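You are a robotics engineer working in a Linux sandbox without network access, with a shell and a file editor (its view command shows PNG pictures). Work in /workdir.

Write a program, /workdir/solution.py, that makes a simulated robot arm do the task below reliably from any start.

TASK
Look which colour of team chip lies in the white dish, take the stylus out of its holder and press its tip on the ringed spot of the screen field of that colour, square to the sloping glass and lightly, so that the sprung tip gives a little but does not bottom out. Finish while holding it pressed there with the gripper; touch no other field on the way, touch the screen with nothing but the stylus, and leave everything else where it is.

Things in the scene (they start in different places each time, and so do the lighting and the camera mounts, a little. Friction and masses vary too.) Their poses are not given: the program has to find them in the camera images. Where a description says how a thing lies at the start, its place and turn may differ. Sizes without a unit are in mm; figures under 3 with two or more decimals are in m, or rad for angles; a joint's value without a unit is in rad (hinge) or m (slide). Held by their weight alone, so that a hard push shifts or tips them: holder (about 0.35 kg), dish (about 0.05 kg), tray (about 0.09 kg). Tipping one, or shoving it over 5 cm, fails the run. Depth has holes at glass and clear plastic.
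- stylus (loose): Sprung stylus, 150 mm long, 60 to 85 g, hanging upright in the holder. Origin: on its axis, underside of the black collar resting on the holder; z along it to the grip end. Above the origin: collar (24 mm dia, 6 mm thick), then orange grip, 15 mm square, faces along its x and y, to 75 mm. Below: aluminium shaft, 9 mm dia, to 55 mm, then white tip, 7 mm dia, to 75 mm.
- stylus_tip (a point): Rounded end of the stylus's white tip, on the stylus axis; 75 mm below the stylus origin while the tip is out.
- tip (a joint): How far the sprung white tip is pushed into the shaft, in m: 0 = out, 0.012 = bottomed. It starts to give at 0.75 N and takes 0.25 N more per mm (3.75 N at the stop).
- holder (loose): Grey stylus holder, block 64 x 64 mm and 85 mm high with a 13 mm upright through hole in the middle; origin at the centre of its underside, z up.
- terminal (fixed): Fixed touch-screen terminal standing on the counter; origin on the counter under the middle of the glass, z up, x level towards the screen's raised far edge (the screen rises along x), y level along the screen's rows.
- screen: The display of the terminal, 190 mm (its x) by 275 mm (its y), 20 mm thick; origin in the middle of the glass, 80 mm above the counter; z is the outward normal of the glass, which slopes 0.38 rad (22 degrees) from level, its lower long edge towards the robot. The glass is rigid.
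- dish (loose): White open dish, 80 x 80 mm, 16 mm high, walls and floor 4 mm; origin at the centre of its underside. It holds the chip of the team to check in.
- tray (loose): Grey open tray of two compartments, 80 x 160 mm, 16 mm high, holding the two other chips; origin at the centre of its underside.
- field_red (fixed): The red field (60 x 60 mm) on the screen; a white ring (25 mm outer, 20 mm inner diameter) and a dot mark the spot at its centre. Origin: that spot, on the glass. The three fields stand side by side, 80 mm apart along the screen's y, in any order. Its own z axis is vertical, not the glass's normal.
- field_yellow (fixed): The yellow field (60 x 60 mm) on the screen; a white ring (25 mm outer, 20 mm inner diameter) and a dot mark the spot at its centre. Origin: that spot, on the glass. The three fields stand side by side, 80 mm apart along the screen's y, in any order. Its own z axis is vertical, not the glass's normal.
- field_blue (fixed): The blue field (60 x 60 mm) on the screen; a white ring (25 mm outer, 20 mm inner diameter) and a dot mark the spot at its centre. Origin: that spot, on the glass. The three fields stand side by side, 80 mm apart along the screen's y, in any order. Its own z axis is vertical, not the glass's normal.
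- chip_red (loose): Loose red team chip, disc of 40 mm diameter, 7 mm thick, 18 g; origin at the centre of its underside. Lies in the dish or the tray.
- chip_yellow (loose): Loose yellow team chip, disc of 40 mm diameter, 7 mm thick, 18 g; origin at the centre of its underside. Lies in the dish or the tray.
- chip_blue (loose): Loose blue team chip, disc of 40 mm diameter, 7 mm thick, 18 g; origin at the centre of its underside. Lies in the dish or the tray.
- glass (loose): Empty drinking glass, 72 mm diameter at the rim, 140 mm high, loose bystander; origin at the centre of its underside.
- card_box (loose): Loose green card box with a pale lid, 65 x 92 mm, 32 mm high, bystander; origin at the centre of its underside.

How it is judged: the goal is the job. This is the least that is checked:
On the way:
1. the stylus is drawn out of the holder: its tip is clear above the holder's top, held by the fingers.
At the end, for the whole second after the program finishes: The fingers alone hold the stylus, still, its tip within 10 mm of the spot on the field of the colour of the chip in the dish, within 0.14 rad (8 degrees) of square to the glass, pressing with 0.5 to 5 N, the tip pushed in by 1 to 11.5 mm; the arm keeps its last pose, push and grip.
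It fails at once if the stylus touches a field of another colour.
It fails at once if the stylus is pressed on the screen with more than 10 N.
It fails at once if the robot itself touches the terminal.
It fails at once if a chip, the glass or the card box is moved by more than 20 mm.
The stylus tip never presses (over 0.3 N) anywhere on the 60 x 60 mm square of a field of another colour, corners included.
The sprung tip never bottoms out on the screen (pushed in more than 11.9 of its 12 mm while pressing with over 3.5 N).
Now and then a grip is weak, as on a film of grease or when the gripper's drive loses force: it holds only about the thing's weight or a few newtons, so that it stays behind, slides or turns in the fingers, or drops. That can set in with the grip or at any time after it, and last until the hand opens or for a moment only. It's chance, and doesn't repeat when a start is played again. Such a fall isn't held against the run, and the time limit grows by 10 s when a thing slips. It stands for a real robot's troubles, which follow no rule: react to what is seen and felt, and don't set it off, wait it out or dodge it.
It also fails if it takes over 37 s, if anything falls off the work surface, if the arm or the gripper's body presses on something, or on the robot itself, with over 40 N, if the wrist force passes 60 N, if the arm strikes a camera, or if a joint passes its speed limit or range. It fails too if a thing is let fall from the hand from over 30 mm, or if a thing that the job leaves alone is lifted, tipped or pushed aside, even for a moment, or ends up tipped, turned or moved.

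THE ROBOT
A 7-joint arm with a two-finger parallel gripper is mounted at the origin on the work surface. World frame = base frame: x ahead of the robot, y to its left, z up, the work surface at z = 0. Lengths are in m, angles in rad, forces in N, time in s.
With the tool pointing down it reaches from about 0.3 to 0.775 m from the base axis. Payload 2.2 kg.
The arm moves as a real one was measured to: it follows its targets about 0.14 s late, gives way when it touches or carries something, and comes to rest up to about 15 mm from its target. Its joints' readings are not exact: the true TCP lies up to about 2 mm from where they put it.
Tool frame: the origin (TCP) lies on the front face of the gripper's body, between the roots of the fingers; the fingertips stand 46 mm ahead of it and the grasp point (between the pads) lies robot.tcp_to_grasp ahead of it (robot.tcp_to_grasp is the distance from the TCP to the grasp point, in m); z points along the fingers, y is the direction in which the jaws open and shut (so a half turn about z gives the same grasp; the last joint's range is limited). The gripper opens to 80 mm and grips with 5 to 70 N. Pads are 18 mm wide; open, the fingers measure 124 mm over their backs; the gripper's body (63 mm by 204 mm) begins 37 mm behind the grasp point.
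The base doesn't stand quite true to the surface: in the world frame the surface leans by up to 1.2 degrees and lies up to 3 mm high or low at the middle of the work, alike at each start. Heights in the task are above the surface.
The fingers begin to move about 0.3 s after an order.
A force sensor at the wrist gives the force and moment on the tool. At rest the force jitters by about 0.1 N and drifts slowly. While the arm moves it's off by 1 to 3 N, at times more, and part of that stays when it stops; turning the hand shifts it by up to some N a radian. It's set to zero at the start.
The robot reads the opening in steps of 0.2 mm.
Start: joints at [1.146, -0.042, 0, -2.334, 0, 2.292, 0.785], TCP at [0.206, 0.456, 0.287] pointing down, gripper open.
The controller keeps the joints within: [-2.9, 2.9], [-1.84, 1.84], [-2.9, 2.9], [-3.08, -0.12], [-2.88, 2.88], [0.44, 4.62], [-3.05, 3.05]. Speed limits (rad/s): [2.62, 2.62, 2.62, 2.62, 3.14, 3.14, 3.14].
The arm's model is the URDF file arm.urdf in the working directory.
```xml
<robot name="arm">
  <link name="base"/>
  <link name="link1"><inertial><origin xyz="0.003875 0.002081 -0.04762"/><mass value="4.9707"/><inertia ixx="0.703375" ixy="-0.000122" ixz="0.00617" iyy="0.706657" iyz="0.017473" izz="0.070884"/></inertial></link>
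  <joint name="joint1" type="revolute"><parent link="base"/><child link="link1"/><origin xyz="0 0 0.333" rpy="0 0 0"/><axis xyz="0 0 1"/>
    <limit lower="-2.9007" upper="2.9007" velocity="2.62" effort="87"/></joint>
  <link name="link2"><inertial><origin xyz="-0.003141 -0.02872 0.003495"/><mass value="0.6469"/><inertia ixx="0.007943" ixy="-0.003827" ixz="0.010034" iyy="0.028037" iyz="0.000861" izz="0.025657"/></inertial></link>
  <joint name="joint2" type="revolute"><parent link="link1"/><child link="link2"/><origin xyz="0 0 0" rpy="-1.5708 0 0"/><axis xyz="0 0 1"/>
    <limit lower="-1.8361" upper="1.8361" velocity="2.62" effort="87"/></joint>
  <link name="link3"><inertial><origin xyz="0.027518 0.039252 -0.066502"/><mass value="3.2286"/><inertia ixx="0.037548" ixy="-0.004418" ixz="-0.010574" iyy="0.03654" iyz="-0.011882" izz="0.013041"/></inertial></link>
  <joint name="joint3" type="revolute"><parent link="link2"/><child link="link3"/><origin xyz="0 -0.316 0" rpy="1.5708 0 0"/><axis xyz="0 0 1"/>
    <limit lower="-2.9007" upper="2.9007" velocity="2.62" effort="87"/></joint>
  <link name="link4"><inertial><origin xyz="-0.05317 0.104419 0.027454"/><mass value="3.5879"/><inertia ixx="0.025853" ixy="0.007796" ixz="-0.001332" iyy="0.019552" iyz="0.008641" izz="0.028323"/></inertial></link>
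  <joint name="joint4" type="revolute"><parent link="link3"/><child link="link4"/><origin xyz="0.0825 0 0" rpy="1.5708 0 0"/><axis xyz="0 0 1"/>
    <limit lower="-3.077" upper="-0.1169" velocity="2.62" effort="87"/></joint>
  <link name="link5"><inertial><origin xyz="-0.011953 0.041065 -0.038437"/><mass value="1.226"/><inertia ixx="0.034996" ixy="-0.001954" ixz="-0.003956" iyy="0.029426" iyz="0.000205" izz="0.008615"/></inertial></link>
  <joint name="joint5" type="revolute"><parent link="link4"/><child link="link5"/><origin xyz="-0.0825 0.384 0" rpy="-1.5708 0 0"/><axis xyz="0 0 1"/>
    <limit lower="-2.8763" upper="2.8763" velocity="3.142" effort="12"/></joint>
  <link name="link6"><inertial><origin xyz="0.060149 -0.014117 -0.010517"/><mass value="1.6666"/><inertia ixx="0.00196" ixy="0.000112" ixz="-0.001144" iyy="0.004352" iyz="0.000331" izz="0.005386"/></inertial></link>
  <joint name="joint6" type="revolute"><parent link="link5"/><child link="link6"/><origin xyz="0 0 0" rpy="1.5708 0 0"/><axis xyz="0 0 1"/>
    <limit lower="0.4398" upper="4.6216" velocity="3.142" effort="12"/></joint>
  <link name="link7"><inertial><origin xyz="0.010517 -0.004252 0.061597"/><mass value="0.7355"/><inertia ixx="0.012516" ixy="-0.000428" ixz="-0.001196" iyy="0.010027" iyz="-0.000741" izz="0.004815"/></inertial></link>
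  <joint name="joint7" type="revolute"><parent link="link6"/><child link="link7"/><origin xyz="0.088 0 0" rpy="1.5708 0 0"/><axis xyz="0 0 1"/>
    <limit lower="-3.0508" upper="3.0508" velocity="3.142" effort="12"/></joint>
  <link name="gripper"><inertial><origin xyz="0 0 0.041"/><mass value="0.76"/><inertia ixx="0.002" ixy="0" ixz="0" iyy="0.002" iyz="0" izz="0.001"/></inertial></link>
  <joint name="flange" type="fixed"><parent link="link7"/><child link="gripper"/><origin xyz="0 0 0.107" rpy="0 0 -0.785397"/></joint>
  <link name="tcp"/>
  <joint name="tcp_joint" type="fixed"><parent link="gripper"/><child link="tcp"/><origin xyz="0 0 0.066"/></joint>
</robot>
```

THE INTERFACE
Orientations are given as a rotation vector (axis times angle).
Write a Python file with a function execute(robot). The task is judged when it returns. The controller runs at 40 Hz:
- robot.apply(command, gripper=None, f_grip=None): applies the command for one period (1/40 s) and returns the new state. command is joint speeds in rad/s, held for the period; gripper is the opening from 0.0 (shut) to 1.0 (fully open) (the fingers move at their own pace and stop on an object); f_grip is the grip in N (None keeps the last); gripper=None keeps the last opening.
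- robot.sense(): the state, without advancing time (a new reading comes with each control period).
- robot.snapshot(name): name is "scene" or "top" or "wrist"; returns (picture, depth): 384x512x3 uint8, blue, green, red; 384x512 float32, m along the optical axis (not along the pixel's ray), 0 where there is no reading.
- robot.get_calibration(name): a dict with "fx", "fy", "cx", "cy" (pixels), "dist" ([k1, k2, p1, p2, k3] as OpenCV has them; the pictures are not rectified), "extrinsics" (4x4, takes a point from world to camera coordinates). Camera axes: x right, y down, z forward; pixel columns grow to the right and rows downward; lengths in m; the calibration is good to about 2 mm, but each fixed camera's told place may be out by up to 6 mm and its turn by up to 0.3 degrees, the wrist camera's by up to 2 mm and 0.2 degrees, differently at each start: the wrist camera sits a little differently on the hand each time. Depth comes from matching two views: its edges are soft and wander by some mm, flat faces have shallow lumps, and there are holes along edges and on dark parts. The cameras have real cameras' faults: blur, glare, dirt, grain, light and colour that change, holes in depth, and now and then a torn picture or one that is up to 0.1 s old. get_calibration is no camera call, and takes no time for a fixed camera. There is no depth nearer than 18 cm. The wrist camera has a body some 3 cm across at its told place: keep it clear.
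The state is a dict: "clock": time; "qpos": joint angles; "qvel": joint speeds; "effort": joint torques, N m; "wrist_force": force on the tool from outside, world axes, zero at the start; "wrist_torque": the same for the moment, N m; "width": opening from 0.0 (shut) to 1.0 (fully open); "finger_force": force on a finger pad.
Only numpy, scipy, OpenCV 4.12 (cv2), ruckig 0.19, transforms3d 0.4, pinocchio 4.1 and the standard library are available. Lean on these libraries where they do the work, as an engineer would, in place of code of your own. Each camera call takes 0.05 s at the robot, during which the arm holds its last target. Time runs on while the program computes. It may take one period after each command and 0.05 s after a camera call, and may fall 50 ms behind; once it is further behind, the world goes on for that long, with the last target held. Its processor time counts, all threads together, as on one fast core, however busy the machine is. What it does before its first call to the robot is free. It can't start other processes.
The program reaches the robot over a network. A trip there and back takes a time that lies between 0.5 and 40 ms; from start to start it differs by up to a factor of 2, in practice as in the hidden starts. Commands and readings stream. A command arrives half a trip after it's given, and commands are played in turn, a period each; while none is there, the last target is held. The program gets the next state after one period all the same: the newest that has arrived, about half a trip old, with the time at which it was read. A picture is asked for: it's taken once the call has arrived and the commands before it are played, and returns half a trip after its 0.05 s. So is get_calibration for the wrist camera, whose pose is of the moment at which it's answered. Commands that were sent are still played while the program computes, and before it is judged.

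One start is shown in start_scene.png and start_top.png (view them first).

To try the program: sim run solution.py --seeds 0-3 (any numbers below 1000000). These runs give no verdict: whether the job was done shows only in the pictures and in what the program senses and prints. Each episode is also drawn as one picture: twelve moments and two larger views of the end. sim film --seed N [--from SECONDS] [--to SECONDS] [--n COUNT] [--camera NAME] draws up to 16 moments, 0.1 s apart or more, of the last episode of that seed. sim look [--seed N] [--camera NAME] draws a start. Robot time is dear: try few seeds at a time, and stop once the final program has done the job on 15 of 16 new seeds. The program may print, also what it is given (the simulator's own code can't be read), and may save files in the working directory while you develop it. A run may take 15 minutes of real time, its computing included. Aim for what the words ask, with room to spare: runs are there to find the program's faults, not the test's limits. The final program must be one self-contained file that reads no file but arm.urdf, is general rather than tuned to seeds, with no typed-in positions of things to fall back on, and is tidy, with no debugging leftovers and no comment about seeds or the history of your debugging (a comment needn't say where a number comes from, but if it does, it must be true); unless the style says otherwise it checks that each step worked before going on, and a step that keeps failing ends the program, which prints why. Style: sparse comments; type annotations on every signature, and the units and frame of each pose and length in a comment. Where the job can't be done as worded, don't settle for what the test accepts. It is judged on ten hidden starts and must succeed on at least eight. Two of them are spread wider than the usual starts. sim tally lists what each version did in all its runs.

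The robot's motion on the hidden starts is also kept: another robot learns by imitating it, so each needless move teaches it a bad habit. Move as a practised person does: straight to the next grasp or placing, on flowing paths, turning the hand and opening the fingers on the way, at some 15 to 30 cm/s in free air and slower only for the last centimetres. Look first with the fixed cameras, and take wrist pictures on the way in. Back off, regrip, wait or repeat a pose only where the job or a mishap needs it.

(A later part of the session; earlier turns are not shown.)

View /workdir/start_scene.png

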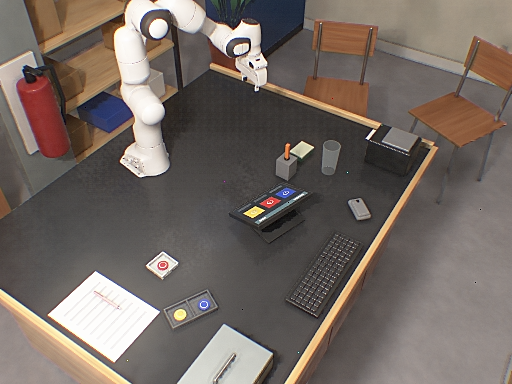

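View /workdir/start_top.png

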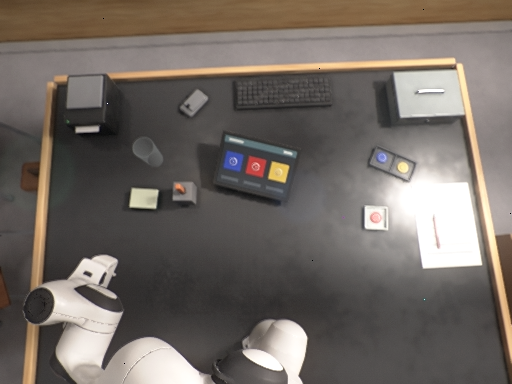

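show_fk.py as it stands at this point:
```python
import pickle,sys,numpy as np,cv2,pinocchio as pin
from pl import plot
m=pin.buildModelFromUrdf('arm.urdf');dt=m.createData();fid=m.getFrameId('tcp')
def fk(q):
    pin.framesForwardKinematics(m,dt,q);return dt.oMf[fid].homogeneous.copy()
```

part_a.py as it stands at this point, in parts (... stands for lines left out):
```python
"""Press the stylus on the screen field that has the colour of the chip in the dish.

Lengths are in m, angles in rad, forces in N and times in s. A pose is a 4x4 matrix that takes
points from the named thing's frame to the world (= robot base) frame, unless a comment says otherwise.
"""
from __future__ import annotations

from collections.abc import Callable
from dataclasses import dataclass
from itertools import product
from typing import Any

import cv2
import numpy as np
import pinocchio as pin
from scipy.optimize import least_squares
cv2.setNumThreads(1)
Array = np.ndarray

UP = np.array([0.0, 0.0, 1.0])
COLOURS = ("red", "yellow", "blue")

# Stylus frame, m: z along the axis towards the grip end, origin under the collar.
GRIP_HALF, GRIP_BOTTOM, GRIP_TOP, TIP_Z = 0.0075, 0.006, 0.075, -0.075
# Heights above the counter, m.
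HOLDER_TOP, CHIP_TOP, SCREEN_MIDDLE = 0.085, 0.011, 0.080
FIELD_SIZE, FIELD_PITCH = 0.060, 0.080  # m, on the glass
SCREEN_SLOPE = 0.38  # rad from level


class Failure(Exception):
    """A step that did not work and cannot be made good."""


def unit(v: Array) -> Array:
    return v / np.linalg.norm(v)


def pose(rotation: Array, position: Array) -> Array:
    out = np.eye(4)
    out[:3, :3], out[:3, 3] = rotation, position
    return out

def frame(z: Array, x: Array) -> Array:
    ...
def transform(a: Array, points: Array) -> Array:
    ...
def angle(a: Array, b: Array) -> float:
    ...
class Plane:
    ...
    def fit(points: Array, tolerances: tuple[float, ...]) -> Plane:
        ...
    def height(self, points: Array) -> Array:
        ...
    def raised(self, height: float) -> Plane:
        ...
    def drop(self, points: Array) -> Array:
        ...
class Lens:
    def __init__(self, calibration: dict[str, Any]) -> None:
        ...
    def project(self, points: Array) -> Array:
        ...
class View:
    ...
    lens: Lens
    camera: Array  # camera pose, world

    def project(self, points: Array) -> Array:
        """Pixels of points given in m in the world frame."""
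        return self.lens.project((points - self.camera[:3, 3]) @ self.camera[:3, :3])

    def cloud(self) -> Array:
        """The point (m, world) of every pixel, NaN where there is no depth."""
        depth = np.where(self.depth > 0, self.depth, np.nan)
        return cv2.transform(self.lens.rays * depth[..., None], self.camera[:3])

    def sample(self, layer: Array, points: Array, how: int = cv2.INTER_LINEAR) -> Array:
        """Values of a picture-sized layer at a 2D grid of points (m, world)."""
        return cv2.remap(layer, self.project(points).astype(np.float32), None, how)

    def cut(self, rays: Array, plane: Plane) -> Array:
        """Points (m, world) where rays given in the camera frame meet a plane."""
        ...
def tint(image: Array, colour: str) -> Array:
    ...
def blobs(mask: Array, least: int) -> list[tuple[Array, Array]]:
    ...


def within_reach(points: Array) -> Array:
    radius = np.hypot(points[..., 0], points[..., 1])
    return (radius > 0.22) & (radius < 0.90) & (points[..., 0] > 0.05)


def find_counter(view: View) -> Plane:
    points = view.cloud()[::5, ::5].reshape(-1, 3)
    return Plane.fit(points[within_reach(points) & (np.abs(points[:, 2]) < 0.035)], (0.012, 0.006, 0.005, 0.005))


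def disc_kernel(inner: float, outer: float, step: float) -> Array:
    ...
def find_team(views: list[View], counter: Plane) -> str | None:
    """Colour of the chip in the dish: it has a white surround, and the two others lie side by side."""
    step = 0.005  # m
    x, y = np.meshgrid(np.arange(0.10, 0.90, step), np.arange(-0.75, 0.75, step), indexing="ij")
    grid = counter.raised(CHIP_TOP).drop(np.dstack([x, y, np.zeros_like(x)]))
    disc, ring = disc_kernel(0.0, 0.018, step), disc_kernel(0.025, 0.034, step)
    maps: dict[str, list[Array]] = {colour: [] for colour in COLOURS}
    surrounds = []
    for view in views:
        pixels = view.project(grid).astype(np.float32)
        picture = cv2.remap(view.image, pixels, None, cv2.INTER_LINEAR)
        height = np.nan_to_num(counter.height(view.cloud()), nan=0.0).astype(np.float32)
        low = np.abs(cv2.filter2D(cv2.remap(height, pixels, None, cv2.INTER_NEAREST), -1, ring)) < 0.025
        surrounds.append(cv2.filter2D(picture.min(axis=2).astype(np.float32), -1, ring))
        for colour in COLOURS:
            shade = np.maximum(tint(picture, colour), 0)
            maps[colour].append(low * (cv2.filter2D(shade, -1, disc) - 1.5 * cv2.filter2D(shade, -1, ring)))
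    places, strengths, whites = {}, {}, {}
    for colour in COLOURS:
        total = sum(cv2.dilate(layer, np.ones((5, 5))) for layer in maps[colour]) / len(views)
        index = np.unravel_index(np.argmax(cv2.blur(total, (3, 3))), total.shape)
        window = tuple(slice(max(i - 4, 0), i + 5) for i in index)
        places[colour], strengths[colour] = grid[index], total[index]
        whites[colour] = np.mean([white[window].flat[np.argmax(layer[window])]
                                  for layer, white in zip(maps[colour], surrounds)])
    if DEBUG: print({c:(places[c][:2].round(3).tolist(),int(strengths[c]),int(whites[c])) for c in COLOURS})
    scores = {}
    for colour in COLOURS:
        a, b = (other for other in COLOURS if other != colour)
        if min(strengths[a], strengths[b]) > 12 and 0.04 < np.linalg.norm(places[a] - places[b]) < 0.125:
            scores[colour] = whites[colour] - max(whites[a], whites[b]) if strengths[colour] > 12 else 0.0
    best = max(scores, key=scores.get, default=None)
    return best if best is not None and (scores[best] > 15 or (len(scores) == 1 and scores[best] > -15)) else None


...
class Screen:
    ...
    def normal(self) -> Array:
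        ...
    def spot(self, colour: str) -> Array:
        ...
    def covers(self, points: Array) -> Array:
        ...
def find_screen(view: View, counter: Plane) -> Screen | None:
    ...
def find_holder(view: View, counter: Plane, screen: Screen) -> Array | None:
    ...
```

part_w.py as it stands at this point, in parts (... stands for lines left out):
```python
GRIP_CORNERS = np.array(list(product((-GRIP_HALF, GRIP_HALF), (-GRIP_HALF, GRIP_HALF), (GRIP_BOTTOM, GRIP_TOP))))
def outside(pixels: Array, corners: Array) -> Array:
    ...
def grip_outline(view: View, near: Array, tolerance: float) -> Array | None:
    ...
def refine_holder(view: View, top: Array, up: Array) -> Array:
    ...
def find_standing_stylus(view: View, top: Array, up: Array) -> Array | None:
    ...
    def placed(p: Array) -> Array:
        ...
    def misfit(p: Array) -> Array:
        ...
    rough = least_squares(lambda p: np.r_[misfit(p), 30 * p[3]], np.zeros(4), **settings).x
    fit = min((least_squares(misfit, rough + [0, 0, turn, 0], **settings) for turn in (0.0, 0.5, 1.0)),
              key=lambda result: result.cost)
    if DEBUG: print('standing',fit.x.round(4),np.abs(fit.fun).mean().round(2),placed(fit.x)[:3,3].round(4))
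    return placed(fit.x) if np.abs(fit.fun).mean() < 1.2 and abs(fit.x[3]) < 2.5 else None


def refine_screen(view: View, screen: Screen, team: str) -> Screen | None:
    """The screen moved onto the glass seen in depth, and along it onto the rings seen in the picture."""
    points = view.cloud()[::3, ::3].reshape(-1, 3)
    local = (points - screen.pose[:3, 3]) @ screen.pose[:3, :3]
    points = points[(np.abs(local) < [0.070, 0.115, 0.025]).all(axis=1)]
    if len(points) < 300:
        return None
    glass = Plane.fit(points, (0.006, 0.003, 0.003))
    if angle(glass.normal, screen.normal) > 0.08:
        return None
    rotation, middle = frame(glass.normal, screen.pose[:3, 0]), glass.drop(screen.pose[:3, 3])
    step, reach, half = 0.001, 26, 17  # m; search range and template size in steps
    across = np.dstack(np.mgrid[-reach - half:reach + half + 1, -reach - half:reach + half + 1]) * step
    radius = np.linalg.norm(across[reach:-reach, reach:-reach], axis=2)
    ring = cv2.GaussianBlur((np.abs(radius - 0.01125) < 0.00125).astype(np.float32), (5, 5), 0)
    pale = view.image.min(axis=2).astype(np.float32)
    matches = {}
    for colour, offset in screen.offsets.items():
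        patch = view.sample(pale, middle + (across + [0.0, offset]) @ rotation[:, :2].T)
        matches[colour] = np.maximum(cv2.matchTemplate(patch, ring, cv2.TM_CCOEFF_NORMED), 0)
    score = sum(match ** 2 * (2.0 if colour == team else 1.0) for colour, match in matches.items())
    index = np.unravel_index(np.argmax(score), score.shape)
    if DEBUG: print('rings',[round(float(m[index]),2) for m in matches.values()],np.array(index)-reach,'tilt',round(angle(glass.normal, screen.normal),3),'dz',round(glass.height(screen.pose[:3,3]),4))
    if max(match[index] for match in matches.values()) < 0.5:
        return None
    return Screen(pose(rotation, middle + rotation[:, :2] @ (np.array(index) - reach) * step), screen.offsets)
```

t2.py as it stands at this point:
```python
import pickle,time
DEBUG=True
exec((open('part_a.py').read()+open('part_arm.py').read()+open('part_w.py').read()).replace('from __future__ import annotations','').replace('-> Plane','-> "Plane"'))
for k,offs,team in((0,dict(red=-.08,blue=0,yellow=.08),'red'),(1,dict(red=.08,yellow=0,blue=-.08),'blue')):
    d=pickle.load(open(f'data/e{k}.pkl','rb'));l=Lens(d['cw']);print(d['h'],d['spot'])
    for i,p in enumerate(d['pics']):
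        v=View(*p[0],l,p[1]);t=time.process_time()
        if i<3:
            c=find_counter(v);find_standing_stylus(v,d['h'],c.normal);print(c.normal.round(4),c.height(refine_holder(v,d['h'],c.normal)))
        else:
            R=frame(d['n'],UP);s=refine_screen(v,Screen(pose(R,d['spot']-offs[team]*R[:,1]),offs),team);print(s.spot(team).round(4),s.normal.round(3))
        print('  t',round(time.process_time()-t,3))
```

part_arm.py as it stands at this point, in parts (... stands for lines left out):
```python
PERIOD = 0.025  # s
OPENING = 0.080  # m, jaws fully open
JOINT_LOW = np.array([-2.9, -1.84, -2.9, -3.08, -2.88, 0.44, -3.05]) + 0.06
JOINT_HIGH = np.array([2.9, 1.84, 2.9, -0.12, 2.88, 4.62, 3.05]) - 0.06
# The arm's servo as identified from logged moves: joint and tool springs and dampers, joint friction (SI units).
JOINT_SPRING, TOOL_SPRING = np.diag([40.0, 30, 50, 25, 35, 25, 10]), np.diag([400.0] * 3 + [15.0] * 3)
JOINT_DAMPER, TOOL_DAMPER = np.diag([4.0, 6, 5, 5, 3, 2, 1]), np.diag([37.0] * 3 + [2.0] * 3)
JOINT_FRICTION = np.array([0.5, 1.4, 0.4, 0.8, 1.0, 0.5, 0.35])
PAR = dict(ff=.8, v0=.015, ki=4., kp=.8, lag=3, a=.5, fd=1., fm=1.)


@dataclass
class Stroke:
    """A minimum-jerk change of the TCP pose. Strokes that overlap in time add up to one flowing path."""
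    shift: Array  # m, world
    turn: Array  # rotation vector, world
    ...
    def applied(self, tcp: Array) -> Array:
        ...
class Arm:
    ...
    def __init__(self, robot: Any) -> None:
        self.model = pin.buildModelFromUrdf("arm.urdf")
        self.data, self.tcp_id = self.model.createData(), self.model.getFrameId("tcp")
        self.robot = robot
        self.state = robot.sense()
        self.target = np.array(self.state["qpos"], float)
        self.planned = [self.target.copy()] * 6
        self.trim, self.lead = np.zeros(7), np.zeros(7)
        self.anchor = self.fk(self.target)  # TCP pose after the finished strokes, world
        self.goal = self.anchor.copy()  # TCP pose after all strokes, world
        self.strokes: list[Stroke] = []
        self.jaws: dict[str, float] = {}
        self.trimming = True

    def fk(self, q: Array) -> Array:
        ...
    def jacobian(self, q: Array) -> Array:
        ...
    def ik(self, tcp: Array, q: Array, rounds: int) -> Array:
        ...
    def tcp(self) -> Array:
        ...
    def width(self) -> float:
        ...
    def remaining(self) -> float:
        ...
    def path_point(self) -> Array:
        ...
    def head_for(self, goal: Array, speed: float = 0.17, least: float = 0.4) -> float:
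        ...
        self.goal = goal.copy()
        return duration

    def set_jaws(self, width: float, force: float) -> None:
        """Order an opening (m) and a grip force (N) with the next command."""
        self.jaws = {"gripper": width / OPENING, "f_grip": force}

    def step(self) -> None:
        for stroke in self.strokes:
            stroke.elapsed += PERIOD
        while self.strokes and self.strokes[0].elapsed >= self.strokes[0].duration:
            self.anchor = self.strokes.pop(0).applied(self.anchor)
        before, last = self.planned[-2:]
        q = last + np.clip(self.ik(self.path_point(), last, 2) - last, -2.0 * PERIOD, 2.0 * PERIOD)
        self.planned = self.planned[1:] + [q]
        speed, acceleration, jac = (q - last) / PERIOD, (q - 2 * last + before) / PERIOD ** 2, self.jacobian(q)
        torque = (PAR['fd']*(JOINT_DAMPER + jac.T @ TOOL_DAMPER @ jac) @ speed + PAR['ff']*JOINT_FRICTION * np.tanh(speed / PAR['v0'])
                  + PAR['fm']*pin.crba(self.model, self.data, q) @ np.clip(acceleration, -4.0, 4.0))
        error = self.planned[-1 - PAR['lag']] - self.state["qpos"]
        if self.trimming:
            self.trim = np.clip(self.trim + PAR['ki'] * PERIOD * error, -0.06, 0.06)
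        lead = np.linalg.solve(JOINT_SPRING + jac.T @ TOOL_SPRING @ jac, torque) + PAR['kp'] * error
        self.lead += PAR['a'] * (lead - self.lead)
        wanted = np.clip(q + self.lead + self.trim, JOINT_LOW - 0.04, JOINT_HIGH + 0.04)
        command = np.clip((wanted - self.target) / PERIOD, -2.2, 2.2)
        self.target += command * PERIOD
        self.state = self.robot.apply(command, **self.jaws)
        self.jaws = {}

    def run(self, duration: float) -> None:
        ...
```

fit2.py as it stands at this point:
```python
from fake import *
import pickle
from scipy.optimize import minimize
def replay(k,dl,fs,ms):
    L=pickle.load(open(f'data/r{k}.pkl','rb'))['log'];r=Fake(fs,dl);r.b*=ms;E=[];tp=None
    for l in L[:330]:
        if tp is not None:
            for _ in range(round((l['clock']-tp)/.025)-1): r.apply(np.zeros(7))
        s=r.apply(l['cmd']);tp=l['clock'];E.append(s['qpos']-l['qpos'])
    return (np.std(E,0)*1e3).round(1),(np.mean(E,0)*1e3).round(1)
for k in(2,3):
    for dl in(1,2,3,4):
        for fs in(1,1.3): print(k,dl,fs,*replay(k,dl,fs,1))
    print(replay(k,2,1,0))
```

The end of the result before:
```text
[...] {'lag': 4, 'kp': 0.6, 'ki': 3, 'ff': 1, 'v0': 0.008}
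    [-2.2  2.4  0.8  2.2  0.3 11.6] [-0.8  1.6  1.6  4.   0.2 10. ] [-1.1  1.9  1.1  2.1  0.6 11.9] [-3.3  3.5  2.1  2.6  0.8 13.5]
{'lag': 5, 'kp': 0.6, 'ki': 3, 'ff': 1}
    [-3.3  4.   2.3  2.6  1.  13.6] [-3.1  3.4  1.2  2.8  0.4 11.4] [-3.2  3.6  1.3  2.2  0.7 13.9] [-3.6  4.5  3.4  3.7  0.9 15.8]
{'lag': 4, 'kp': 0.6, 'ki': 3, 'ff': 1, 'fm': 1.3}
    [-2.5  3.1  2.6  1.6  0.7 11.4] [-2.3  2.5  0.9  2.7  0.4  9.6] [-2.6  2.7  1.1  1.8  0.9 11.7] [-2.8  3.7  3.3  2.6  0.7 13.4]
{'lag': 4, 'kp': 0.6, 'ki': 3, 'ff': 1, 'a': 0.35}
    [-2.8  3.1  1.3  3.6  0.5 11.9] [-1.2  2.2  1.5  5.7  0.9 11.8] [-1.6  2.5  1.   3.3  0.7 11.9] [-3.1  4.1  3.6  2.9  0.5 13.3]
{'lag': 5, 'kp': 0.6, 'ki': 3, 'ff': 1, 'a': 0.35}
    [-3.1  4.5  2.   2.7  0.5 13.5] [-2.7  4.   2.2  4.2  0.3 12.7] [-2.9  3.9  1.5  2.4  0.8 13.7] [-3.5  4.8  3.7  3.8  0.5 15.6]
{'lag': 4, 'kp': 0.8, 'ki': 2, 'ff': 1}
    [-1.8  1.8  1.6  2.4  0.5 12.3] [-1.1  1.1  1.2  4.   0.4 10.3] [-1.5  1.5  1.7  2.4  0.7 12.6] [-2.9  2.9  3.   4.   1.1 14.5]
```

```bash
cd /workdir; python3 - <<'E'
a=open('part_a.py').read()
a=a.replace('''class Failure(Exception):
    """A step that did not work and cannot be made good."""
''','''class Failure(Exception):
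    """A step that did not work and cannot be made good."""


class Slip(Exception):
    """The fingers do not have the stylus."""
''')
a=a.replace('''    points = view.cloud()[::5, ::5].reshape(-1, 3)
    return Plane.fit(points[within_reach(points) & (np.abs(points[:, 2]) < 0.035)], (0.012, 0.006, 0.005, 0.005))
''','''    points = view.cloud(5).reshape(-1, 3)
    points = points[within_reach(points) & (np.abs(points[:, 2]) < 0.035)]
    if len(points) < 200:
        return None
    return Plane.fit(points[np.abs(points[:, 2] - np.median(points[:, 2])) < 0.014], (0.008, 0.005, 0.005, 0.005))
''').replace("def find_counter(view: View) -> Plane:","def find_counter(view: View) -> Plane | None:")
a=a.replace('''    def cloud(self) -> Array:
        """The point (m, world) of every pixel, NaN where there is no depth."""
        depth = np.where(self.depth > 0, self.depth, np.nan)
        return cv2.transform(self.lens.rays * depth[..., None], self.camera[:3])
''','''    def cloud(self, stride: int = 1) -> Array:
        """The point (m, world) of each pixel, NaN where there is no depth."""
        depth = self.depth[::stride, ::stride, None]
        return cv2.transform(self.lens.rays[::stride, ::stride] * np.where(depth > 0, depth, np.nan), self.camera[:3])
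''')
a=a.replace(", how: int = cv2.INTER_LINEAR","").replace("None, how)","None, cv2.INTER_LINEAR)")
a=a.replace("FIELD_SIZE, FIELD_PITCH = 0.060, 0.080  # m, on the glass","FIELD_PITCH = 0.080  # m, along the screen's y")
a=a.replace("GRIP_HALF, GRIP_BOTTOM, GRIP_TOP, TIP_Z = 0.0075, 0.006, 0.075, -0.075","""GRIP_HALF, GRIP_BOTTOM, GRIP_TOP, SHAFT_RADIUS = 0.0075, 0.006, 0.075, 0.0045
GRIP_CORNERS = np.array(list(product((-GRIP_HALF, GRIP_HALF), (-GRIP_HALF, GRIP_HALF), (GRIP_BOTTOM, GRIP_TOP))))
TIP = np.array([0.0, 0.0, -0.075])
TIP_PRELOAD, TIP_STIFFNESS = 0.75, 250.0  # N, N/m""")
open('part_a.py','w').write(a)

w=open('part_w.py').read()
rs=w[w.index('def refine_screen'):].replace("view.cloud()[::3, ::3]","view.cloud(3)")
w='''

'''+rs+'''

def orange_patches(view: View) -> tuple[list[tuple[Array, Array]], Array]:
    """Patches of the grip's hue at any exposure, and each pixel's red-over-blue in grey levels."""
    b, g, r = cv2.split(cv2.GaussianBlur(view.image, (3, 3), 0).astype(np.float32))
    clipped = r > 245
    warmth = r - b
    hue = (g - b) / np.maximum(warmth, 1)
    cast = min(max(np.median(warmth[::8, ::8] / (r[::8, ::8] + 10)), 0.0), 0.2)
    mask = (warmth > 8 + (0.17 + cast) * r * np.where(clipped, 0.7, 1.0)) & (hue > 0.14) & (hue < np.where(clipped, 0.97, 0.64))
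    mask = cv2.morphologyEx(mask.astype(np.uint8), cv2.MORPH_OPEN, np.ones((3, 3)))
    return blobs(mask, 12), warmth


def grip_outline(view: View, near: Array, tolerance: float) -> Array | None:
    """Outline pixels of the largest orange patch within a tolerance (m) of a point (m, world)."""
    patches, warmth = orange_patches(view)
    centre, scale = view.project(near), view.lens.focal[0] / np.linalg.norm(near - view.camera[:3, 3])
    patches = [(rows, columns) for rows, columns in patches if len(rows) > (0.010 * scale) ** 2
               and np.hypot(columns.mean() - centre[0], rows.mean() - centre[1]) < tolerance * scale]
    if not patches:
        return None
    patch = max(patches, key=lambda indices: len(indices[0]))
    mask = np.zeros(warmth.shape, np.uint8)
    mask[patch] = warmth[patch] > 0.5 * cv2.dilate(warmth, np.ones((7, 7)))[patch]
    mask = cv2.morphologyEx(mask, cv2.MORPH_CLOSE, np.ones((7, 7)))
    outline = np.vstack(cv2.findContours(mask, cv2.RETR_EXTERNAL, cv2.CHAIN_APPROX_NONE)[0])[:, 0]
    outline = outline[((outline > 3) & (outline < np.array(mask.shape[::-1]) - 4)).all(axis=1)]
    return outline[::len(outline) // 80 + 1].astype(float) if len(outline) > 30 else None


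def outside(pixels: Array, corners: Array) -> Array:
    """Signed distance of pixels from the convex hull of corners, in pixels."""
    hull = corners[cv2.convexHull(corners.astype(np.float32), returnPoints=False)[:, 0]]
    edges = np.roll(hull, -1, axis=0) - hull
    normals = edges[:, ::-1] * [1, -1] / np.linalg.norm(edges, axis=1, keepdims=True)
    return (pixels @ normals.T - (hull * normals).sum(axis=1)).max(axis=1)


def fit_stylus(view: View, outline: Array, guess: Array, leeway: list[float], shaft: Array | None = None,
               spins: tuple[float, ...] = (0.0,)) -> Array | None:
    """Stylus pose (world) that fits the grip's outline and any depth points (m, world) on the shaft.

    leeway says how far the pose may be from the guess: shifts (m) along and turns about the stylus's
    x, y and z at the middle of the grip. spins are turns about its axis to start from.
    """
    spread = np.array(leeway)
    free, pivot = spread > 0, np.array([0.0, 0.0, 0.045])

    def placed(p: Array) -> Array:
        change = np.zeros(6)
        change[free] = p[:-1] * spread[free]
        turn = pin.exp3(change[3:])
        return guess @ pose(turn, change[:3] + pivot - turn @ pivot)

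    def misfit(p: Array) -> Array:
        stylus = placed(p)
        terms = [outside(outline, view.project(transform(stylus, GRIP_CORNERS))) - p[-1], 3 * p[:-1], [2 * (p[-1] + 0.5)]]
        if shaft is not None:
            local = (shaft - stylus[:3, 3]) @ stylus[:3, :2]
            terms.append((np.linalg.norm(local, axis=1) - SHAFT_RADIUS) / 0.001)
        return np.concatenate(terms)

    best, p = None, np.zeros(free.sum() + 1)
    for spin in spins:
        start = p.copy()
        if spin:
            start[-2] = spin / spread[5]
        fit = least_squares(misfit, start, loss="soft_l1", max_nfev=15, ftol=3e-3)
        if best is None or fit.cost < best.cost:
            best, p = fit, fit.x
    error = np.quantile(np.abs(best.fun[:len(outline)]), 0.7)
    if DEBUG: print('  fit',(p[:-1]*spread[free]*1e3).round(1),'px',p[-1].round(2),'err',error.round(2),'shaft',None if shaft is None else len(shaft))
    return placed(p) if error < 1.6 and abs(p[-1]) < 3.5 else None


def find_standing(view: View, guess: Array, spin_known: bool) -> Array | None:
    """Pose (world) of the stylus that hangs in the holder, near a guessed pose (world)."""
    counter = find_counter(view)
    outline = grip_outline(view, transform(guess, 0.045 * UP), 0.040)
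    if counter is None or outline is None:
        return None
    guess = pose(frame(counter.normal, guess[:3, 0]), counter.raised(HOLDER_TOP).drop(guess[:3, 3]))
    if spin_known:
        return fit_stylus(view, outline, guess, [0.02, 0.02, 0, 0, 0, 0.15])
    return fit_stylus(view, outline, guess, [0.02, 0.02, 0, 0, 0, 3.0], spins=(0.0, 0.52, -0.52))


def find_held(view: View, guess: Array, glass: Plane) -> Array | None:
    """Pose (world) of the stylus in the fingers, where it can only have slid and turned flat on the pads."""
    outline = grip_outline(view, transform(guess, 0.035 * UP), 0.035)
    if outline is None:
        return None
    stylus = fit_stylus(view, outline, guess, [0.002, 0.004, 0.02, 0, 0.15, 0])
    if stylus is None:
        return None
    points = view.cloud().reshape(-1, 3)
    points = points[np.abs(points @ stylus[:3, 1] - stylus[:3, 3] @ stylus[:3, 1]) < 0.0025]
    local = (points - stylus[:3, 3]) @ stylus[:3, :3]
    shaft = points[(np.abs(local[:, 0]) < 0.025) & (np.abs(local[:, 2] + 0.032) < 0.024) & (glass.height(points) > 0.006)]
    if len(shaft) < 15:
        return stylus
    return fit_stylus(view, outline, guess, [0.002, 0.004, 0.02, 0, 0.15, 0], shaft[::len(shaft) // 40 + 1])


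def spot_fallen(views: list[View], before: View, counter: Plane) -> Array | None:
    """Middle (m, world) of an orange patch of the grip's size on the counter that the view before did not show."""
    known = np.zeros(before.depth.shape, np.float32)
    for patch in orange_patches(before)[0]:
        known[patch] = not counter.height(np.nanmedian(np.nan_to_num(before.cloud()[patch]), axis=0)) > 0.06
    known = cv2.dilate(known, np.ones((9, 9)))
    best, most = None, 0.0003
    for view in views:
        height = np.nan_to_num(counter.height(view.cloud()))
        for patch in orange_patches(view)[0]:
            middle = view.cut(view.lens.rays[patch].mean(axis=0), counter.raised(0.014))
            area = len(patch[0]) * (np.linalg.norm(middle - view.camera[:3, 3]) / view.lens.focal[0]) ** 2  # m^2
            if (most < area < 0.003 and within_reach(middle) and abs(np.median(height[patch])) < 0.055
                    and before.sample(known, middle[None, None]).item() < 0.5):
                best, most = middle, area
    return best


def find_lying(view: View, near: Array) -> Array | None:
    """Pose (world) of the stylus that lies on the counter with its grip near a point (m, world)."""
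    counter, outline = find_counter(view), grip_outline(view, near, 0.06)
    if counter is None or outline is None:
        return None
    edge = view.cut(view.lens.rays[outline[:, 1].astype(int), outline[:, 0].astype(int)], counter.raised(0.014))
    middle = edge.mean(axis=0)
    along = np.linalg.svd(edge - middle)[2][0]
    points = view.cloud().reshape(-1, 3)
    points = points[np.abs(counter.height(points) - 0.020) < 0.014]
    found = []
    for axis in (along, -along):
        guess = pose(frame(axis, counter.normal), middle - 0.0405 * axis)
        local = (points - guess[:3, 3]) @ guess[:3, :3]
        shaft = points[(np.abs(local[:, 1]) < 0.003) & (np.abs(local[:, 2] + 0.032) < 0.020)]
        beside = np.sum((np.abs(np.abs(local[:, 1]) - 0.014) < 0.0015) & (np.abs(local[:, 2] + 0.032) < 0.020))
        found.append((len(shaft) - beside, guess, shaft))
    count, guess, shaft = max(found, key=lambda candidate: candidate[0])
    if count < 15:
        return None
    return fit_stylus(view, outline, guess, [0.003, 0.01, 0.01, 0.2, 0.1, 3.0], shaft[::len(shaft) // 40 + 1], (0.0, 0.78))


class Relief:
    """Heights of the things on the counter, widened by a margin; depth holes count as the drinking glass."""
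    CELL = 0.005  # m

    def __init__(self, view: View, counter: Plane) -> None:
        self.counter, self.heights = counter, np.zeros((400, 400), np.float32)
        cloud = view.cloud()
        height = counter.height(cloud)
        solid = cv2.erode(((height > 0.014) & (height < 0.20)).astype(np.uint8), np.ones((2, 2))) > 0
        np.maximum.at(self.heights, self.cells(cloud[solid]), height[solid])
        holes = cv2.morphologyEx((view.depth == 0).astype(np.uint8), cv2.MORPH_OPEN, np.ones((13, 13)))
        for patch in blobs(holes, 250):
            if not (height[patch[0].min():patch[0].max(), patch[1].min():patch[1].max()] > 0.20).any():
                foot = view.cut(view.lens.rays[patch], counter.raised(0.07))
                self.heights[self.cells(foot)] = 0.14
        self.heights = cv2.dilate(self.heights, np.ones((5, 5)))

    def cells(self, points: Array) -> tuple[Array, ...]:
        return tuple(np.clip(points[:, :2] / self.CELL + 200, 0, 399).astype(int).T)

    def clearance(self, points: Array) -> float:
        """Least height (m) of points (m, world) above whatever is under them."""
        return float((self.counter.height(points) - self.heights[self.cells(points)]).min())
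'''
open('part_w.py','w').write(w)

s=open('part_arm.py').read()
s=s.replace("PAR = dict(ff=.8, v0=.015, ki=4., kp=.8, lag=3, a=.5, fd=1., fm=1.)\n","ROTOR_INERTIA = np.diag([0.2, 0.35, 0.1, 0.12, 0.04, 0.05, 0.05])\nLAG = 4  # periods from a command to its effect in the readings\n")
s=s.replace("[self.target.copy()] * 6","[self.target.copy()] * (LAG + 1)").replace("        self.trimming = True\n","")
s=s[:s.index("    def step(self)")]+'''    def advance(self, pace: float = 1.0) -> None:
        for stroke in self.strokes:
            stroke.elapsed += pace * PERIOD
        while self.strokes and self.strokes[0].elapsed >= self.strokes[0].duration:
            self.anchor = self.strokes.pop(0).applied(self.anchor)
        last = self.planned[-1]
        change = self.ik(self.path_point(), last, 2) - last
        self.planned = self.planned[1:] + [last + change / max(np.abs(change).max() / (1.8 * PERIOD), 1.0)]

    def step(self, pace: float = 1.0) -> None:
        self.advance(pace)
        before, last, q = self.planned[-3:]
        speed, acceleration, jac = (q - last) / PERIOD, (q - 2 * last + before) / PERIOD ** 2, self.jacobian(q)
        torque = ((JOINT_DAMPER + jac.T @ TOOL_DAMPER @ jac) @ speed + JOINT_FRICTION * np.tanh(speed / 0.008)
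                  + (pin.crba(self.model, self.data, q) + ROTOR_INERTIA) @ np.clip(acceleration, -4.0, 4.0))
        error = self.planned[0] - self.state["qpos"]
        self.trim = np.clip(self.trim + 3.0 * PERIOD * error, -0.05, 0.05)
        self.lead += 0.5 * (np.linalg.solve(JOINT_SPRING + jac.T @ TOOL_SPRING @ jac, torque) + 0.7 * error - self.lead)
        wanted = np.clip(q + self.lead + self.trim, JOINT_LOW - 0.03, JOINT_HIGH + 0.03)
        command = np.clip((wanted - self.target) / PERIOD, -2.0, 2.0)
        self.target += command * PERIOD
        self.state = self.robot.apply(command, **self.jaws)
        self.jaws = {}

    def run(self, duration: float) -> None:
        for _ in range(round(duration / PERIOD)):
            self.step()

    def halt(self, duration: float) -> None:
        """Slow down along the path and drop the rest of it."""
        for pace in np.linspace(1.0, 0.0, round(duration / PERIOD) + 1)[1:]:
            self.step(pace)
        self.anchor, self.strokes = self.path_point(), []
        self.goal = self.anchor.copy()

    def wrist_snapshot(self) -> tuple[Array, Array, Array]:
        """Picture, depth and the TCP pose (world) at the moment they were taken."""
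        before = self.state
        image, depth = self.robot.snapshot("wrist")
        self.state = self.robot.sense()
        gap = max(self.state["clock"] - before["clock"], 0.05)
        for _ in range(min(round(gap / PERIOD), 2)):
            self.advance()
        return image, depth, self.fk(self.state["qpos"] + 0.05 / gap * (before["qpos"] - self.state["qpos"]))

    def rehearse(self, goals: list[Array]) -> tuple[float, list[Array]]:
        """Joint travel of strokes through TCP poses (world), infinite if out of reach, and poses on the way."""
        q, start, travel, way = self.ik(self.goal, self.planned[-1], 6), self.goal, 0.0, []
        for goal in goals:
            stroke = Stroke(goal[:3, 3] - start[:3, 3], pin.log3(goal[:3, :3] @ start[:3, :3].T), 1.0)
            for stroke.elapsed in (0.25, 0.35, 0.45, 0.55, 0.65, 0.75, 1.0):
                way.append(stroke.applied(start))
                reached = self.ik(way[-1], q, 3)
                travel, q = travel + np.linalg.norm(reached - q), reached
                if np.abs(self.fk(q) - way[-1]).max() > 0.01 or np.minimum(q - JOINT_LOW, JOINT_HIGH - q).min() < 0.05:
                    return np.inf, way
            start = goal
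        return travel, way
'''
open('part_arm.py','w').write(s)
E
cat > part_j.py <<'E'


def box_points(x: tuple[float, float], y: float, z: tuple[float, float]) -> Array:
    """Points about 15 mm apart in a box (m, tool frame) that reaches y to either side."""
    spans = (np.linspace(low, high, int((high - low) / 0.018) + 2) for low, high in (x, (-y, y), z))
    return np.array(list(product(*spans)))


# Body, wrist and camera of the hand, and the fingers opened to 36 mm; m, tool frame.
HAND = np.vstack([box_points((-0.032, 0.032), 0.102, (-0.070, 0.0)), box_points((-0.050, 0.050), 0.050, (-0.200, -0.070)),
                  box_points((0.032, 0.100), 0.020, (-0.065, -0.028)), box_points((-0.010, 0.010), 0.040, (0.0, 0.030)),
                  box_points((-0.009, 0.009), 0.030, (0.030, 0.046))])
GRIP_FORCE, FIRM_FORCE = 30.0, 70.0
PRESS_DEPTH = 0.006  # m of tip travel, half of its range


class Job:
    def __init__(self, robot: Any) -> None:
        self.robot, self.arm = robot, Arm(robot)
        calibrations = {name: robot.get_calibration(name) for name in ("wrist", "top", "scene")}
        self.lenses = {name: Lens(calibration) for name, calibration in calibrations.items()}
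        self.cameras = {name: np.linalg.inv(calibration["extrinsics"]) for name, calibration in calibrations.items()}
        self.mount = np.linalg.inv(self.arm.tcp) @ self.cameras["wrist"]  # wrist camera pose, tool frame
        self.pads = robot.tcp_to_grasp * UP  # m, tool frame
        self.held = np.eye(4)  # stylus pose, tool frame
        self.screen_checked = self.firm = False
        self.survey()

    def view(self, name: str) -> View:
        if name != "wrist":
            return View(*self.robot.snapshot(name), self.lenses[name], self.cameras[name])
        image, depth, tcp = self.arm.wrist_snapshot()
        return View(image, depth, self.lenses[name], tcp @ self.mount)

    def look(self, measure: Callable[[View], Any], tries: int = 4) -> Any:
        """The first result that is not None of a measurement on wrist pictures."""
        for _ in range(tries):
            result = measure(self.view("wrist"))
            if result is not None:
                return result
            self.arm.run(0.1)
        return None

    def survey(self) -> None:
        """Find the counter, the team, the screen and the holder with the fixed cameras."""
        for _ in range(5):
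            views = [self.view("top"), self.view("scene")]
            self.first_view, self.counter = views[0], find_counter(views[0])
            if self.counter is None:
                missing = "counter"
                continue
            self.team = find_team(views, self.counter)
            self.screen = find_screen(views[0], self.counter) or find_screen(views[1], self.counter)
            if self.team is None or self.screen is None:
                missing = "chip in the dish" if self.team is None else "screen"
                continue
            tops = (find_holder(view, self.counter, self.screen) for view in views)
            self.holder = next((top for top in tops if top is not None), None)  # middle of its top; m, world
            if self.holder is not None:
                print(f"The {self.team} chip lies in the dish.")
                return
            missing = "stylus holder"
        raise Failure(f"the fixed cameras do not show the {missing}")

    def hand_above(self, point: Array, height: float, heading: Array) -> Array:
        """Downward TCP pose (world) at a height (m) over a point (m, world)."""
        return pose(frame(-self.counter.normal, heading), point + height * self.counter.normal)

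    def carry(self, duration: float) -> None:
        for _ in range(round(duration / PERIOD)):
            self.arm.step()
            if self.arm.width < 0.011:
                raise Slip("the stylus slipped out of the fingers")
            if self.arm.state["finger_force"] < 0.8 * GRIP_FORCE:
                self.tighten()

    def tighten(self) -> None:
        if not self.firm:
            print(f"The grip is giving way at {self.arm.state['clock']:.1f} s; gripping harder.")
            self.arm.set_jaws(0.0, FIRM_FORCE)
            self.firm = True

    def grasp(self, stylus: Array) -> None:
        """Close the fingers on the stylus, whose pose (world) is given."""
        self.arm.set_jaws(0.0, GRIP_FORCE)
        self.firm = False
        for _ in range(round(1.6 / PERIOD)):
            width = self.arm.width
            self.arm.step()
            if width < 0.017 and width - self.arm.width < 0.0003:
                break
        self.arm.run(0.05)
        if not 0.013 < self.arm.width < 0.017:
            raise Slip("the fingers did not close on the faces of the grip")
        held = np.linalg.inv(self.arm.tcp) @ stylus
        self.held = pose(frame(held[:3, 2] * [1, 0, 1], np.array([1.0, 0.0, -1.0])), held[:3, 3] * [1, 0, 1])

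    def draw_from_holder(self) -> bool:
        """Grasp the stylus from above and start to draw it out. False if it is not seen in the holder."""
        arm = self.arm
        heading = unit(arm.goal[:3, 0]) + self.screen.pose[:3, 1] * np.sign(self.screen.pose[:3, 1] @ arm.goal[:3, 0])
        if np.linalg.norm(self.counter.drop(arm.goal[:3, 3]) - self.counter.drop(self.holder)) < 0.03:
            heading = arm.goal[:3, 0]
        arm.set_jaws(0.056, GRIP_FORCE)
        arm.run(0.9 * arm.head_for(self.hand_above(self.holder, 0.165, heading), least=0.7))
        stylus = self.look(lambda view: find_standing(view, pose(np.eye(3), self.holder), False))
        if stylus is None:
            return False

        def grip_pose(standing: Array, rise: float) -> Array:
            side = max((sign * standing[:3, i] for sign in (1, -1) for i in (0, 1)), key=lambda v: v @ arm.goal[:3, 0])
            return pose(frame(-standing[:3, 2], side), transform(standing, (GRIP_TOP + 0.014 + rise) * UP))

        rise = self.counter.height(arm.goal[:3, 3]) - self.counter.height(grip_pose(stylus, 0.0)[:3, 3])
        arm.head_for(grip_pose(stylus, rise), least=0.6)
        arm.run(arm.head_for(grip_pose(stylus, 0.0), speed=0.07) - 0.1)
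        stylus = self.look(lambda view: find_standing(view, stylus, True))
        if stylus is None:
            raise Slip("the grip is not seen between the fingers")
        self.holder = stylus[:3, 3]
        arm.head_for(grip_pose(stylus, 0.0))
        self.grasp(stylus)
        self.lift(0.15, 0.12, 0.105)
        return True

    def lift(self, height: float, speed: float, clear: float) -> None:
        """Start straight up by a height (m), and return once the hand has risen by clear (m)."""
        start = self.arm.goal
        self.arm.head_for(pose(start[:3, :3], start[:3, 3] + height * self.counter.normal), speed)
        while (self.arm.path_point()[:3, 3] - start[:3, 3]) @ self.counter.normal < clear:
            self.carry(PERIOD)
        if (self.arm.tcp[:3, 3] - start[:3, 3]) @ self.counter.normal < clear - 0.045:
            raise Failure("the hand does not rise with the stylus")

    def move_above(self, point: Array, height: float) -> None:
        """Rise clear of everything, then point the hand down from a height (m) over a point (m, world)."""
        arm = self.arm
        lack = 0.24 - self.counter.height(arm.goal[:3, 3])
        if lack > 0:
            arm.run(0.6 * arm.head_for(pose(arm.goal[:3, :3], arm.goal[:3, 3] + lack * self.counter.normal)))
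        goals = [self.hand_above(self.counter.drop(point), height, pin.exp3(turn * UP) @ point) for turn in np.arange(-2, 2.1, 0.5)]
        arm.run(arm.head_for(min(goals, key=lambda goal: arm.rehearse([goal])[0]), speed=0.2, least=0.6) + 0.1)

    def find_fallen(self) -> Array:
        """Pose (world) of the stylus at rest on the counter."""
        self.arm.set_jaws(0.036, GRIP_FORCE)
        if self.screen_checked:
            self.move_above(self.arm.goal[:3, 3], 0.28)
        else:
            self.move_above(self.screen.spot(self.team), 0.30)
            self.look(self.check_screen)
        for lookout in (self.holder, self.holder * [0.6, 1.3, 1.0], None):
            near = spot_fallen([self.view(name) for name in self.lenses], self.first_view, self.counter)
            if near is not None:
                self.move_above(near, 0.25)
                stylus = self.look(lambda view: find_lying(view, near))
                for _ in range(8):
                    if stylus is None:
                        break
                    earlier = stylus
                    self.arm.run(0.15)
                    stylus = self.look(lambda view: find_lying(view, transform(earlier, 0.04 * UP)))
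                    if stylus is not None and np.abs(stylus - earlier)[:2, 2:].max(axis=0) @ [0.04, 1.0] < 0.002:
                        return stylus
            if lookout is not None:
                self.move_above(lookout, 0.30)
        raise Failure("the fallen stylus is not found at rest on the counter")

    def pick_from_counter(self) -> None:
        """Grasp the fallen stylus with the fingers slanting towards its tip as far as there is room."""
        stylus, arm, up = self.find_fallen(), self.arm, self.counter.normal
        relief, forward = Relief(self.first_view, self.counter), -unit(stylus[:3, 2] - (stylus[:3, 2] @ up) * up)
        for slant, along in product((0.8, 0.6, 0.4, 0.2, 0.0), (0.040, 0.028, 0.055)):
            if np.sin(slant) * (GRIP_TOP - along) > 0.027:
                continue
            rotation = frame(np.sin(slant) * forward - np.cos(slant) * up, forward)
            point = transform(stylus, along * UP)
            grip = pose(rotation, point + max(0.0155 - self.counter.height(point), 0.0) * up - rotation @ self.pads)
            above = pose(rotation, grip[:3, 3] + 0.17 * up)
            if relief.clearance(transform(grip, HAND)) < 0.002:
                continue
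            for turn in (0.0, 1.6, -1.6):
                via = [pose(pin.exp3(turn * up) @ arm.goal[:3, :3], (arm.goal[:3, 3] + above[:3, 3]) / 2)] if turn else []
                if np.isfinite(arm.rehearse(via + [above, grip])[0]):
                    if DEBUG: print('lying grasp',slant,along,turn,stylus.round(3))
                    for goal in via + [above]:
                        arm.run(0.8 * arm.head_for(goal))
                    arm.run(arm.remaining - 0.3)
                    arm.run(0.7 * arm.head_for(pose(rotation, grip[:3, 3] + 0.02 * up), speed=0.13))
                    arm.run(arm.head_for(grip, least=0.9) - 0.1)
                    self.grasp(stylus)
                    self.lift(0.22, 0.14, 0.19)
                    return
        raise Failure("the fallen stylus lies where the hand cannot get at it")

    def aim(self, gap: float, rotation: Array) -> Array:
        """TCP pose (world) nearest to a rotation with the stylus square to the glass, its free tip a gap (m) over the spot."""
        normal = self.screen.normal
        stylus = frame(normal, rotation @ self.held[:3, 0])
        return pose(stylus, self.screen.spot(self.team) + gap * normal - stylus @ TIP) @ np.linalg.inv(self.held)

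    def choose_hover(self, gap: float) -> Array:
        """TCP pose (world) for aiming, if possible with the stylus's weight leaning on a pad instead of twisting between the two."""
        uphill, across = self.screen.pose[:3, :2].T
        slanted = angle(self.held[:3, 2], -UP) > 0.3
        turns = np.arange(12) * np.pi / 6 if slanted else [0.0, np.pi]
        goals = [self.aim(gap, frame(self.screen.normal, np.cos(turn) * across + np.sin(turn) * uphill) @ self.held[:3, :3].T)
                 for turn in turns]
        if not slanted:
            return max(goals, key=lambda goal: goal[:3, 0] @ self.arm.goal[:3, 0] + 0.8 * goal[:3, 0] @ across)
        relief, costs = Relief(self.first_view, self.counter), []
        for goal in goals:
            pressed = self.aim(-0.012, goal[:3, :3])
            travel, way = self.arm.rehearse([goal, pressed])
            room = min(relief.clearance(transform(tcp, HAND)) for tcp in way)
            costs.append(travel + 2 * abs(goal[:3, 1] @ across) if room > 0.01 else np.inf)
        if DEBUG: print('hover costs',np.round(costs,1))
        if not np.isfinite(min(costs)):
            raise Failure("the arm cannot point the stylus at the screen as it is held")
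        return goals[int(np.argmin(costs))]

    def check_screen(self, view: View) -> Screen | None:
        screen = refine_screen(view, self.screen, self.team)
        if screen is not None:
            self.screen, self.screen_checked = screen, True
        return screen

    def check_hold(self, view: View) -> Array | None:
        """Measure anew how the stylus sits in the fingers; its pose (world), or None if it is not made out."""
        tcp = view.camera @ np.linalg.inv(self.mount)
        stylus = find_held(view, tcp @ self.held, Plane(self.screen.pose[:3, 3], self.screen.normal))
        if stylus is not None:
            before, self.held = self.held, np.linalg.inv(tcp) @ stylus
            if DEBUG: print('  held tip',(transform(self.held,TIP)*1e3).round(1),'was',(transform(before,TIP)*1e3).round(1),self.held[:3,2].round(3))
            if np.linalg.norm(transform(self.held, TIP) - transform(before, TIP)) > 0.005:
                self.tighten()
        return stylus

    def take_aim(self, view: View) -> bool | None:
        """True once a picture has shown the stylus, and this or an earlier one the screen."""
        self.check_screen(view)
        return (self.check_hold(view) is not None and self.screen_checked) or None

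    def feel(self, duration: float) -> float:
        """Mean wrist force (N) out of the glass over the coming time."""
        readings = []
        for _ in range(round(duration / PERIOD)):
            self.carry(PERIOD)
            readings.append(self.arm.state["wrist_force"] @ self.screen.normal)
        return float(np.mean(readings))

    def press(self) -> None:
        arm = self.arm
        self.carry(0.9 * arm.head_for(self.choose_hover(0.075)))
        if not self.look(self.take_aim) and not self.screen_checked:
            raise Failure("the wrist camera does not show the rings on the screen")
        self.carry(arm.head_for(self.aim(0.011, arm.goal[:3, :3]), speed=0.065))
        self.look(self.take_aim, tries=2)
        arm.head_for(self.aim(-PRESS_DEPTH, arm.goal[:3, :3]), speed=0.013)
        self.carry(0.1)
        unloaded = self.feel(0.35)
        while arm.remaining > 0:
            if self.feel(0.1) - unloaded > 2.9:
                arm.halt(0.1)
        for _ in range(5):
            self.carry(0.15)
            force = self.feel(0.25) - unloaded
            stylus = self.look(self.check_hold, tries=2)
            stylus = arm.tcp @ self.held if stylus is None else stylus
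            miss = (transform(stylus, TIP) - self.screen.spot(self.team)) @ self.screen.pose[:3, :3]
            felt, seen, tilt = (force - TIP_PRELOAD) / TIP_STIFFNESS, -miss[2], angle(stylus[:3, 2], self.screen.normal)
            print(f"{arm.state['clock']:.2f} force {force:.2f} felt {felt*1e3:.1f} seen {seen*1e3:.1f} miss {(miss[:2]*1e3).round(1)} tilt {tilt:.3f}")
            depth = (felt + seen) / 2
            if abs(depth - PRESS_DEPTH) < 0.0025:
                return
            shift = np.clip(PRESS_DEPTH - depth, -0.004, 0.004) * self.screen.normal
            self.carry(arm.head_for(pose(arm.goal[:3, :3], arm.goal[:3, 3] - shift), least=0.5))
        raise Failure("the tip does not settle at a light press")

    def run(self) -> None:
        at_holder = True
        for _ in range(4):
            try:
                if not (at_holder and self.draw_from_holder()):
                    self.pick_from_counter()
                self.press()
                return
            except Slip as slip:
                print(f"At {self.arm.state['clock']:.1f} s {slip}; fetching it again.")
                at_holder = np.linalg.norm(self.counter.drop(self.arm.tcp[:3, 3]) - self.counter.drop(self.holder)) < 0.03
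                self.arm.halt(0.3)
        raise Failure("the stylus keeps slipping")


def execute(robot: Any) -> None:
    try:
        Job(robot).run()
    except Failure as failure:
        print(f"Stopped: {failure}.")
E
cat > t3.py <<'E'
import pickle,time,sys
DEBUG=True
exec(''.join(open(f'part_{p}.py').read() for p in('a','w','arm')).replace('from __future__ import annotations','').replace('-> Plane:','-> "Plane":'))
from show_fk import fk
for k in range(4):
    d=pickle.load(open(f'data/r{k}.pkl','rb'));cal=d['cal'];print('---',k)
    top=View(*d['pics'][0][1],Lens(cal['top']),np.linalg.inv(cal['top']['extrinsics']));c=find_counter(top);sc=find_screen(top,c);h=find_holder(top,c,sc)
    he=np.linalg.inv(fk(d['pics'][0][2]['qpos']))@np.linalg.inv(cal['wrist']['extrinsics']);l=Lens(cal['wrist']);S=pose(np.eye(3),h)
    for i,(n,p,s) in enumerate(d['pics'][2:]):
        T=fk(s['qpos']-.05*s['qvel']);v=View(*p,l,T@he);t=time.process_time()
        if i<3:
            S=find_standing(v,S,i>0);print(i,S[:3,3].round(4),np.arctan2(S[1,0],S[0,0])%(np.pi/2))
            H=np.linalg.inv(T)@S;H=pose(frame(H[:3,2]*[1,0,1],np.array([1.,0,-1])),H[:3,3]*[1,0,1])
        else:
            if i==4: sc=refine_screen(v,sc,'red')
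            X=find_held(v,T@H,Plane(sc.pose[:3,3],sc.normal));print(i,transform(np.linalg.inv(T)@X,TIP).round(4),transform(H,TIP).round(4),Plane(sc.pose[:3,3],sc.normal).height(transform(X,TIP)).round(4))
        print('   t',round(time.process_time()-t,3))
E
python3 t3.py
```

```text
--- 0
screen misfit 0.0005365613210570585
holder [0.399 0.381 0.089] 0.9458776 136.2
  fit [  2.9   7.4 991.6] px -1.51 err 1.23 shaft None
0 [0.402  0.3881 0.0849] 0.9916415673621379
   t 0.022
--- 1
screen misfit 0.0022072782758080366
holder [0.565 0.264 0.082] 0.96870536 127.71562
  fit [  0.7   4.8 346.7] px -0.41 err 0.96 shaft None
0 [0.5655 0.2684 0.0884] 0.34670522089375555
   t 0.019
--- 2
screen misfit 0.0014397675615997268
holder [0.375 0.239 0.094] 0.9458032 115.0
  fit [   2.4    4.6 -716.6] px -0.91 err 0.59 shaft None
0 [0.3775 0.2432 0.0839] 0.8541874089248579
   t 0.022
  fit [-0.  -0.1 33.6] px -0.85 err 0.57 shaft None
1 [0.3774 0.2431 0.0829] 0.8878447200934195
   t 0.009
  fit [-0.4 -0.6  9.8] px -1.25 err 0.72 shaft None
2 [0.3767 0.2429 0.0841] 0.8976717464157014
   t 0.012
  fit [-0.1 -0.1 -0.4  8.6] px -0.94 err 0.97 shaft None
  fit [-0.  -0.1  0.5 -5.1] px -0.96 err 0.97 shaft 39
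3 [-2.000e-03  1.000e-04  1.573e-01] [-0.0026  0.      0.1578] 0.138
   t 0.036
rings [0.9, 0.84, 0.91] [-1  2] tilt 0.003 dz 0.0117
  fit [ -0.1   0.1   0.9 -10.3] px -0.7 err 0.89 shaft None
  fit [-0.1  0.1  0.7 -6.4] px -0.7 err 0.89 shaft 31
4 [-1.900e-03 -1.000e-04  1.571e-01] [-0.0026  0.      0.1578] 0.0544
   t 0.155
  fit [-0.1  0.1  0.6 -4. ] px -0.72 err 0.8 shaft None
  fit [-0.1  0.1  0.8 -7.1] px -0.73 err 0.81 shaft 29
5 [-1.80e-03 -1.00e-04  1.57e-01] [-0.0026  0.      0.1578] 0.0064
   t 0.099
  fit [-0.1  0.1  0.4 -2.9] px -0.79 err 0.78 shaft None
  fit [-0.   0.1  0.8 -7.1] px -0.82 err 0.77 shaft 34
6 [-1.80e-03 -1.00e-04  1.57e-01] [-0.0026  0.      0.1578] 0.0
   t 0.077
--- 3
screen misfit 0.0004582529557044507
holder [0.525 0.274 0.09 ] 0.9758239 119.76094
  fit [ -2.2  -2.1 519.2] px -0.57 err 0.45 shaft None
0 [0.5224 0.2721 0.0867] 0.5192635286027913
   t 0.019
  fit [ -0.6   0.4 -19. ] px -0.62 err 0.61 shaft None
1 [0.5218 0.2721 0.0849] 0.5002507566865317
   t 0.01
  fit [-0.8  0.2  3.7] px -0.94 err 0.96 shaft None
2 [0.521  0.2719 0.087 ] 0.5039415925002546
   t 0.011
  fit [ 0.3  0.2 -0.3 18.2] px -0.69 err 1.1 shaft None
  fit [0.7 0.2 1.1 2.9] px -0.8 err 1.12 shaft 34
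3 [-0.0022 -0.0002  0.1586] [-0.0026  0.      0.1597] 0.106
   t 0.035
rings [0.9, 0.78, 0.86] [-4 -6] tilt 0.005 dz 0.0024
  fit [ 0.2  0.3 -0.1 15.6] px -0.44 err 0.97 shaft None
  fit [ 0.5  0.3  1.4 -2.1] px -0.54 err 0.98 shaft 40
4 [-0.0018 -0.0003  0.1583] [-0.0026  0.      0.1597] 0.0456
   t 0.114
  fit [ 0.1  0.4 -0.3 14.7] px -0.58 err 0.87 shaft None
  fit [0.4 0.4 0.8 1.3] px -0.68 err 0.86 shaft 31
5 [-0.0023 -0.0004  0.1589] [-0.0026  0.      0.1597] 0.0082
   t 0.079
  fit [ 0.1  0.4  0.4 30.3] px -0.76 err 0.95 shaft None
  fit [ 0.2  0.4  1.  23. ] px -0.79 err 0.96 shaft 33
6 [-0.0051 -0.0004  0.1587] [-0.0026  0.      0.1597] -0.0013
   t 0.081
```

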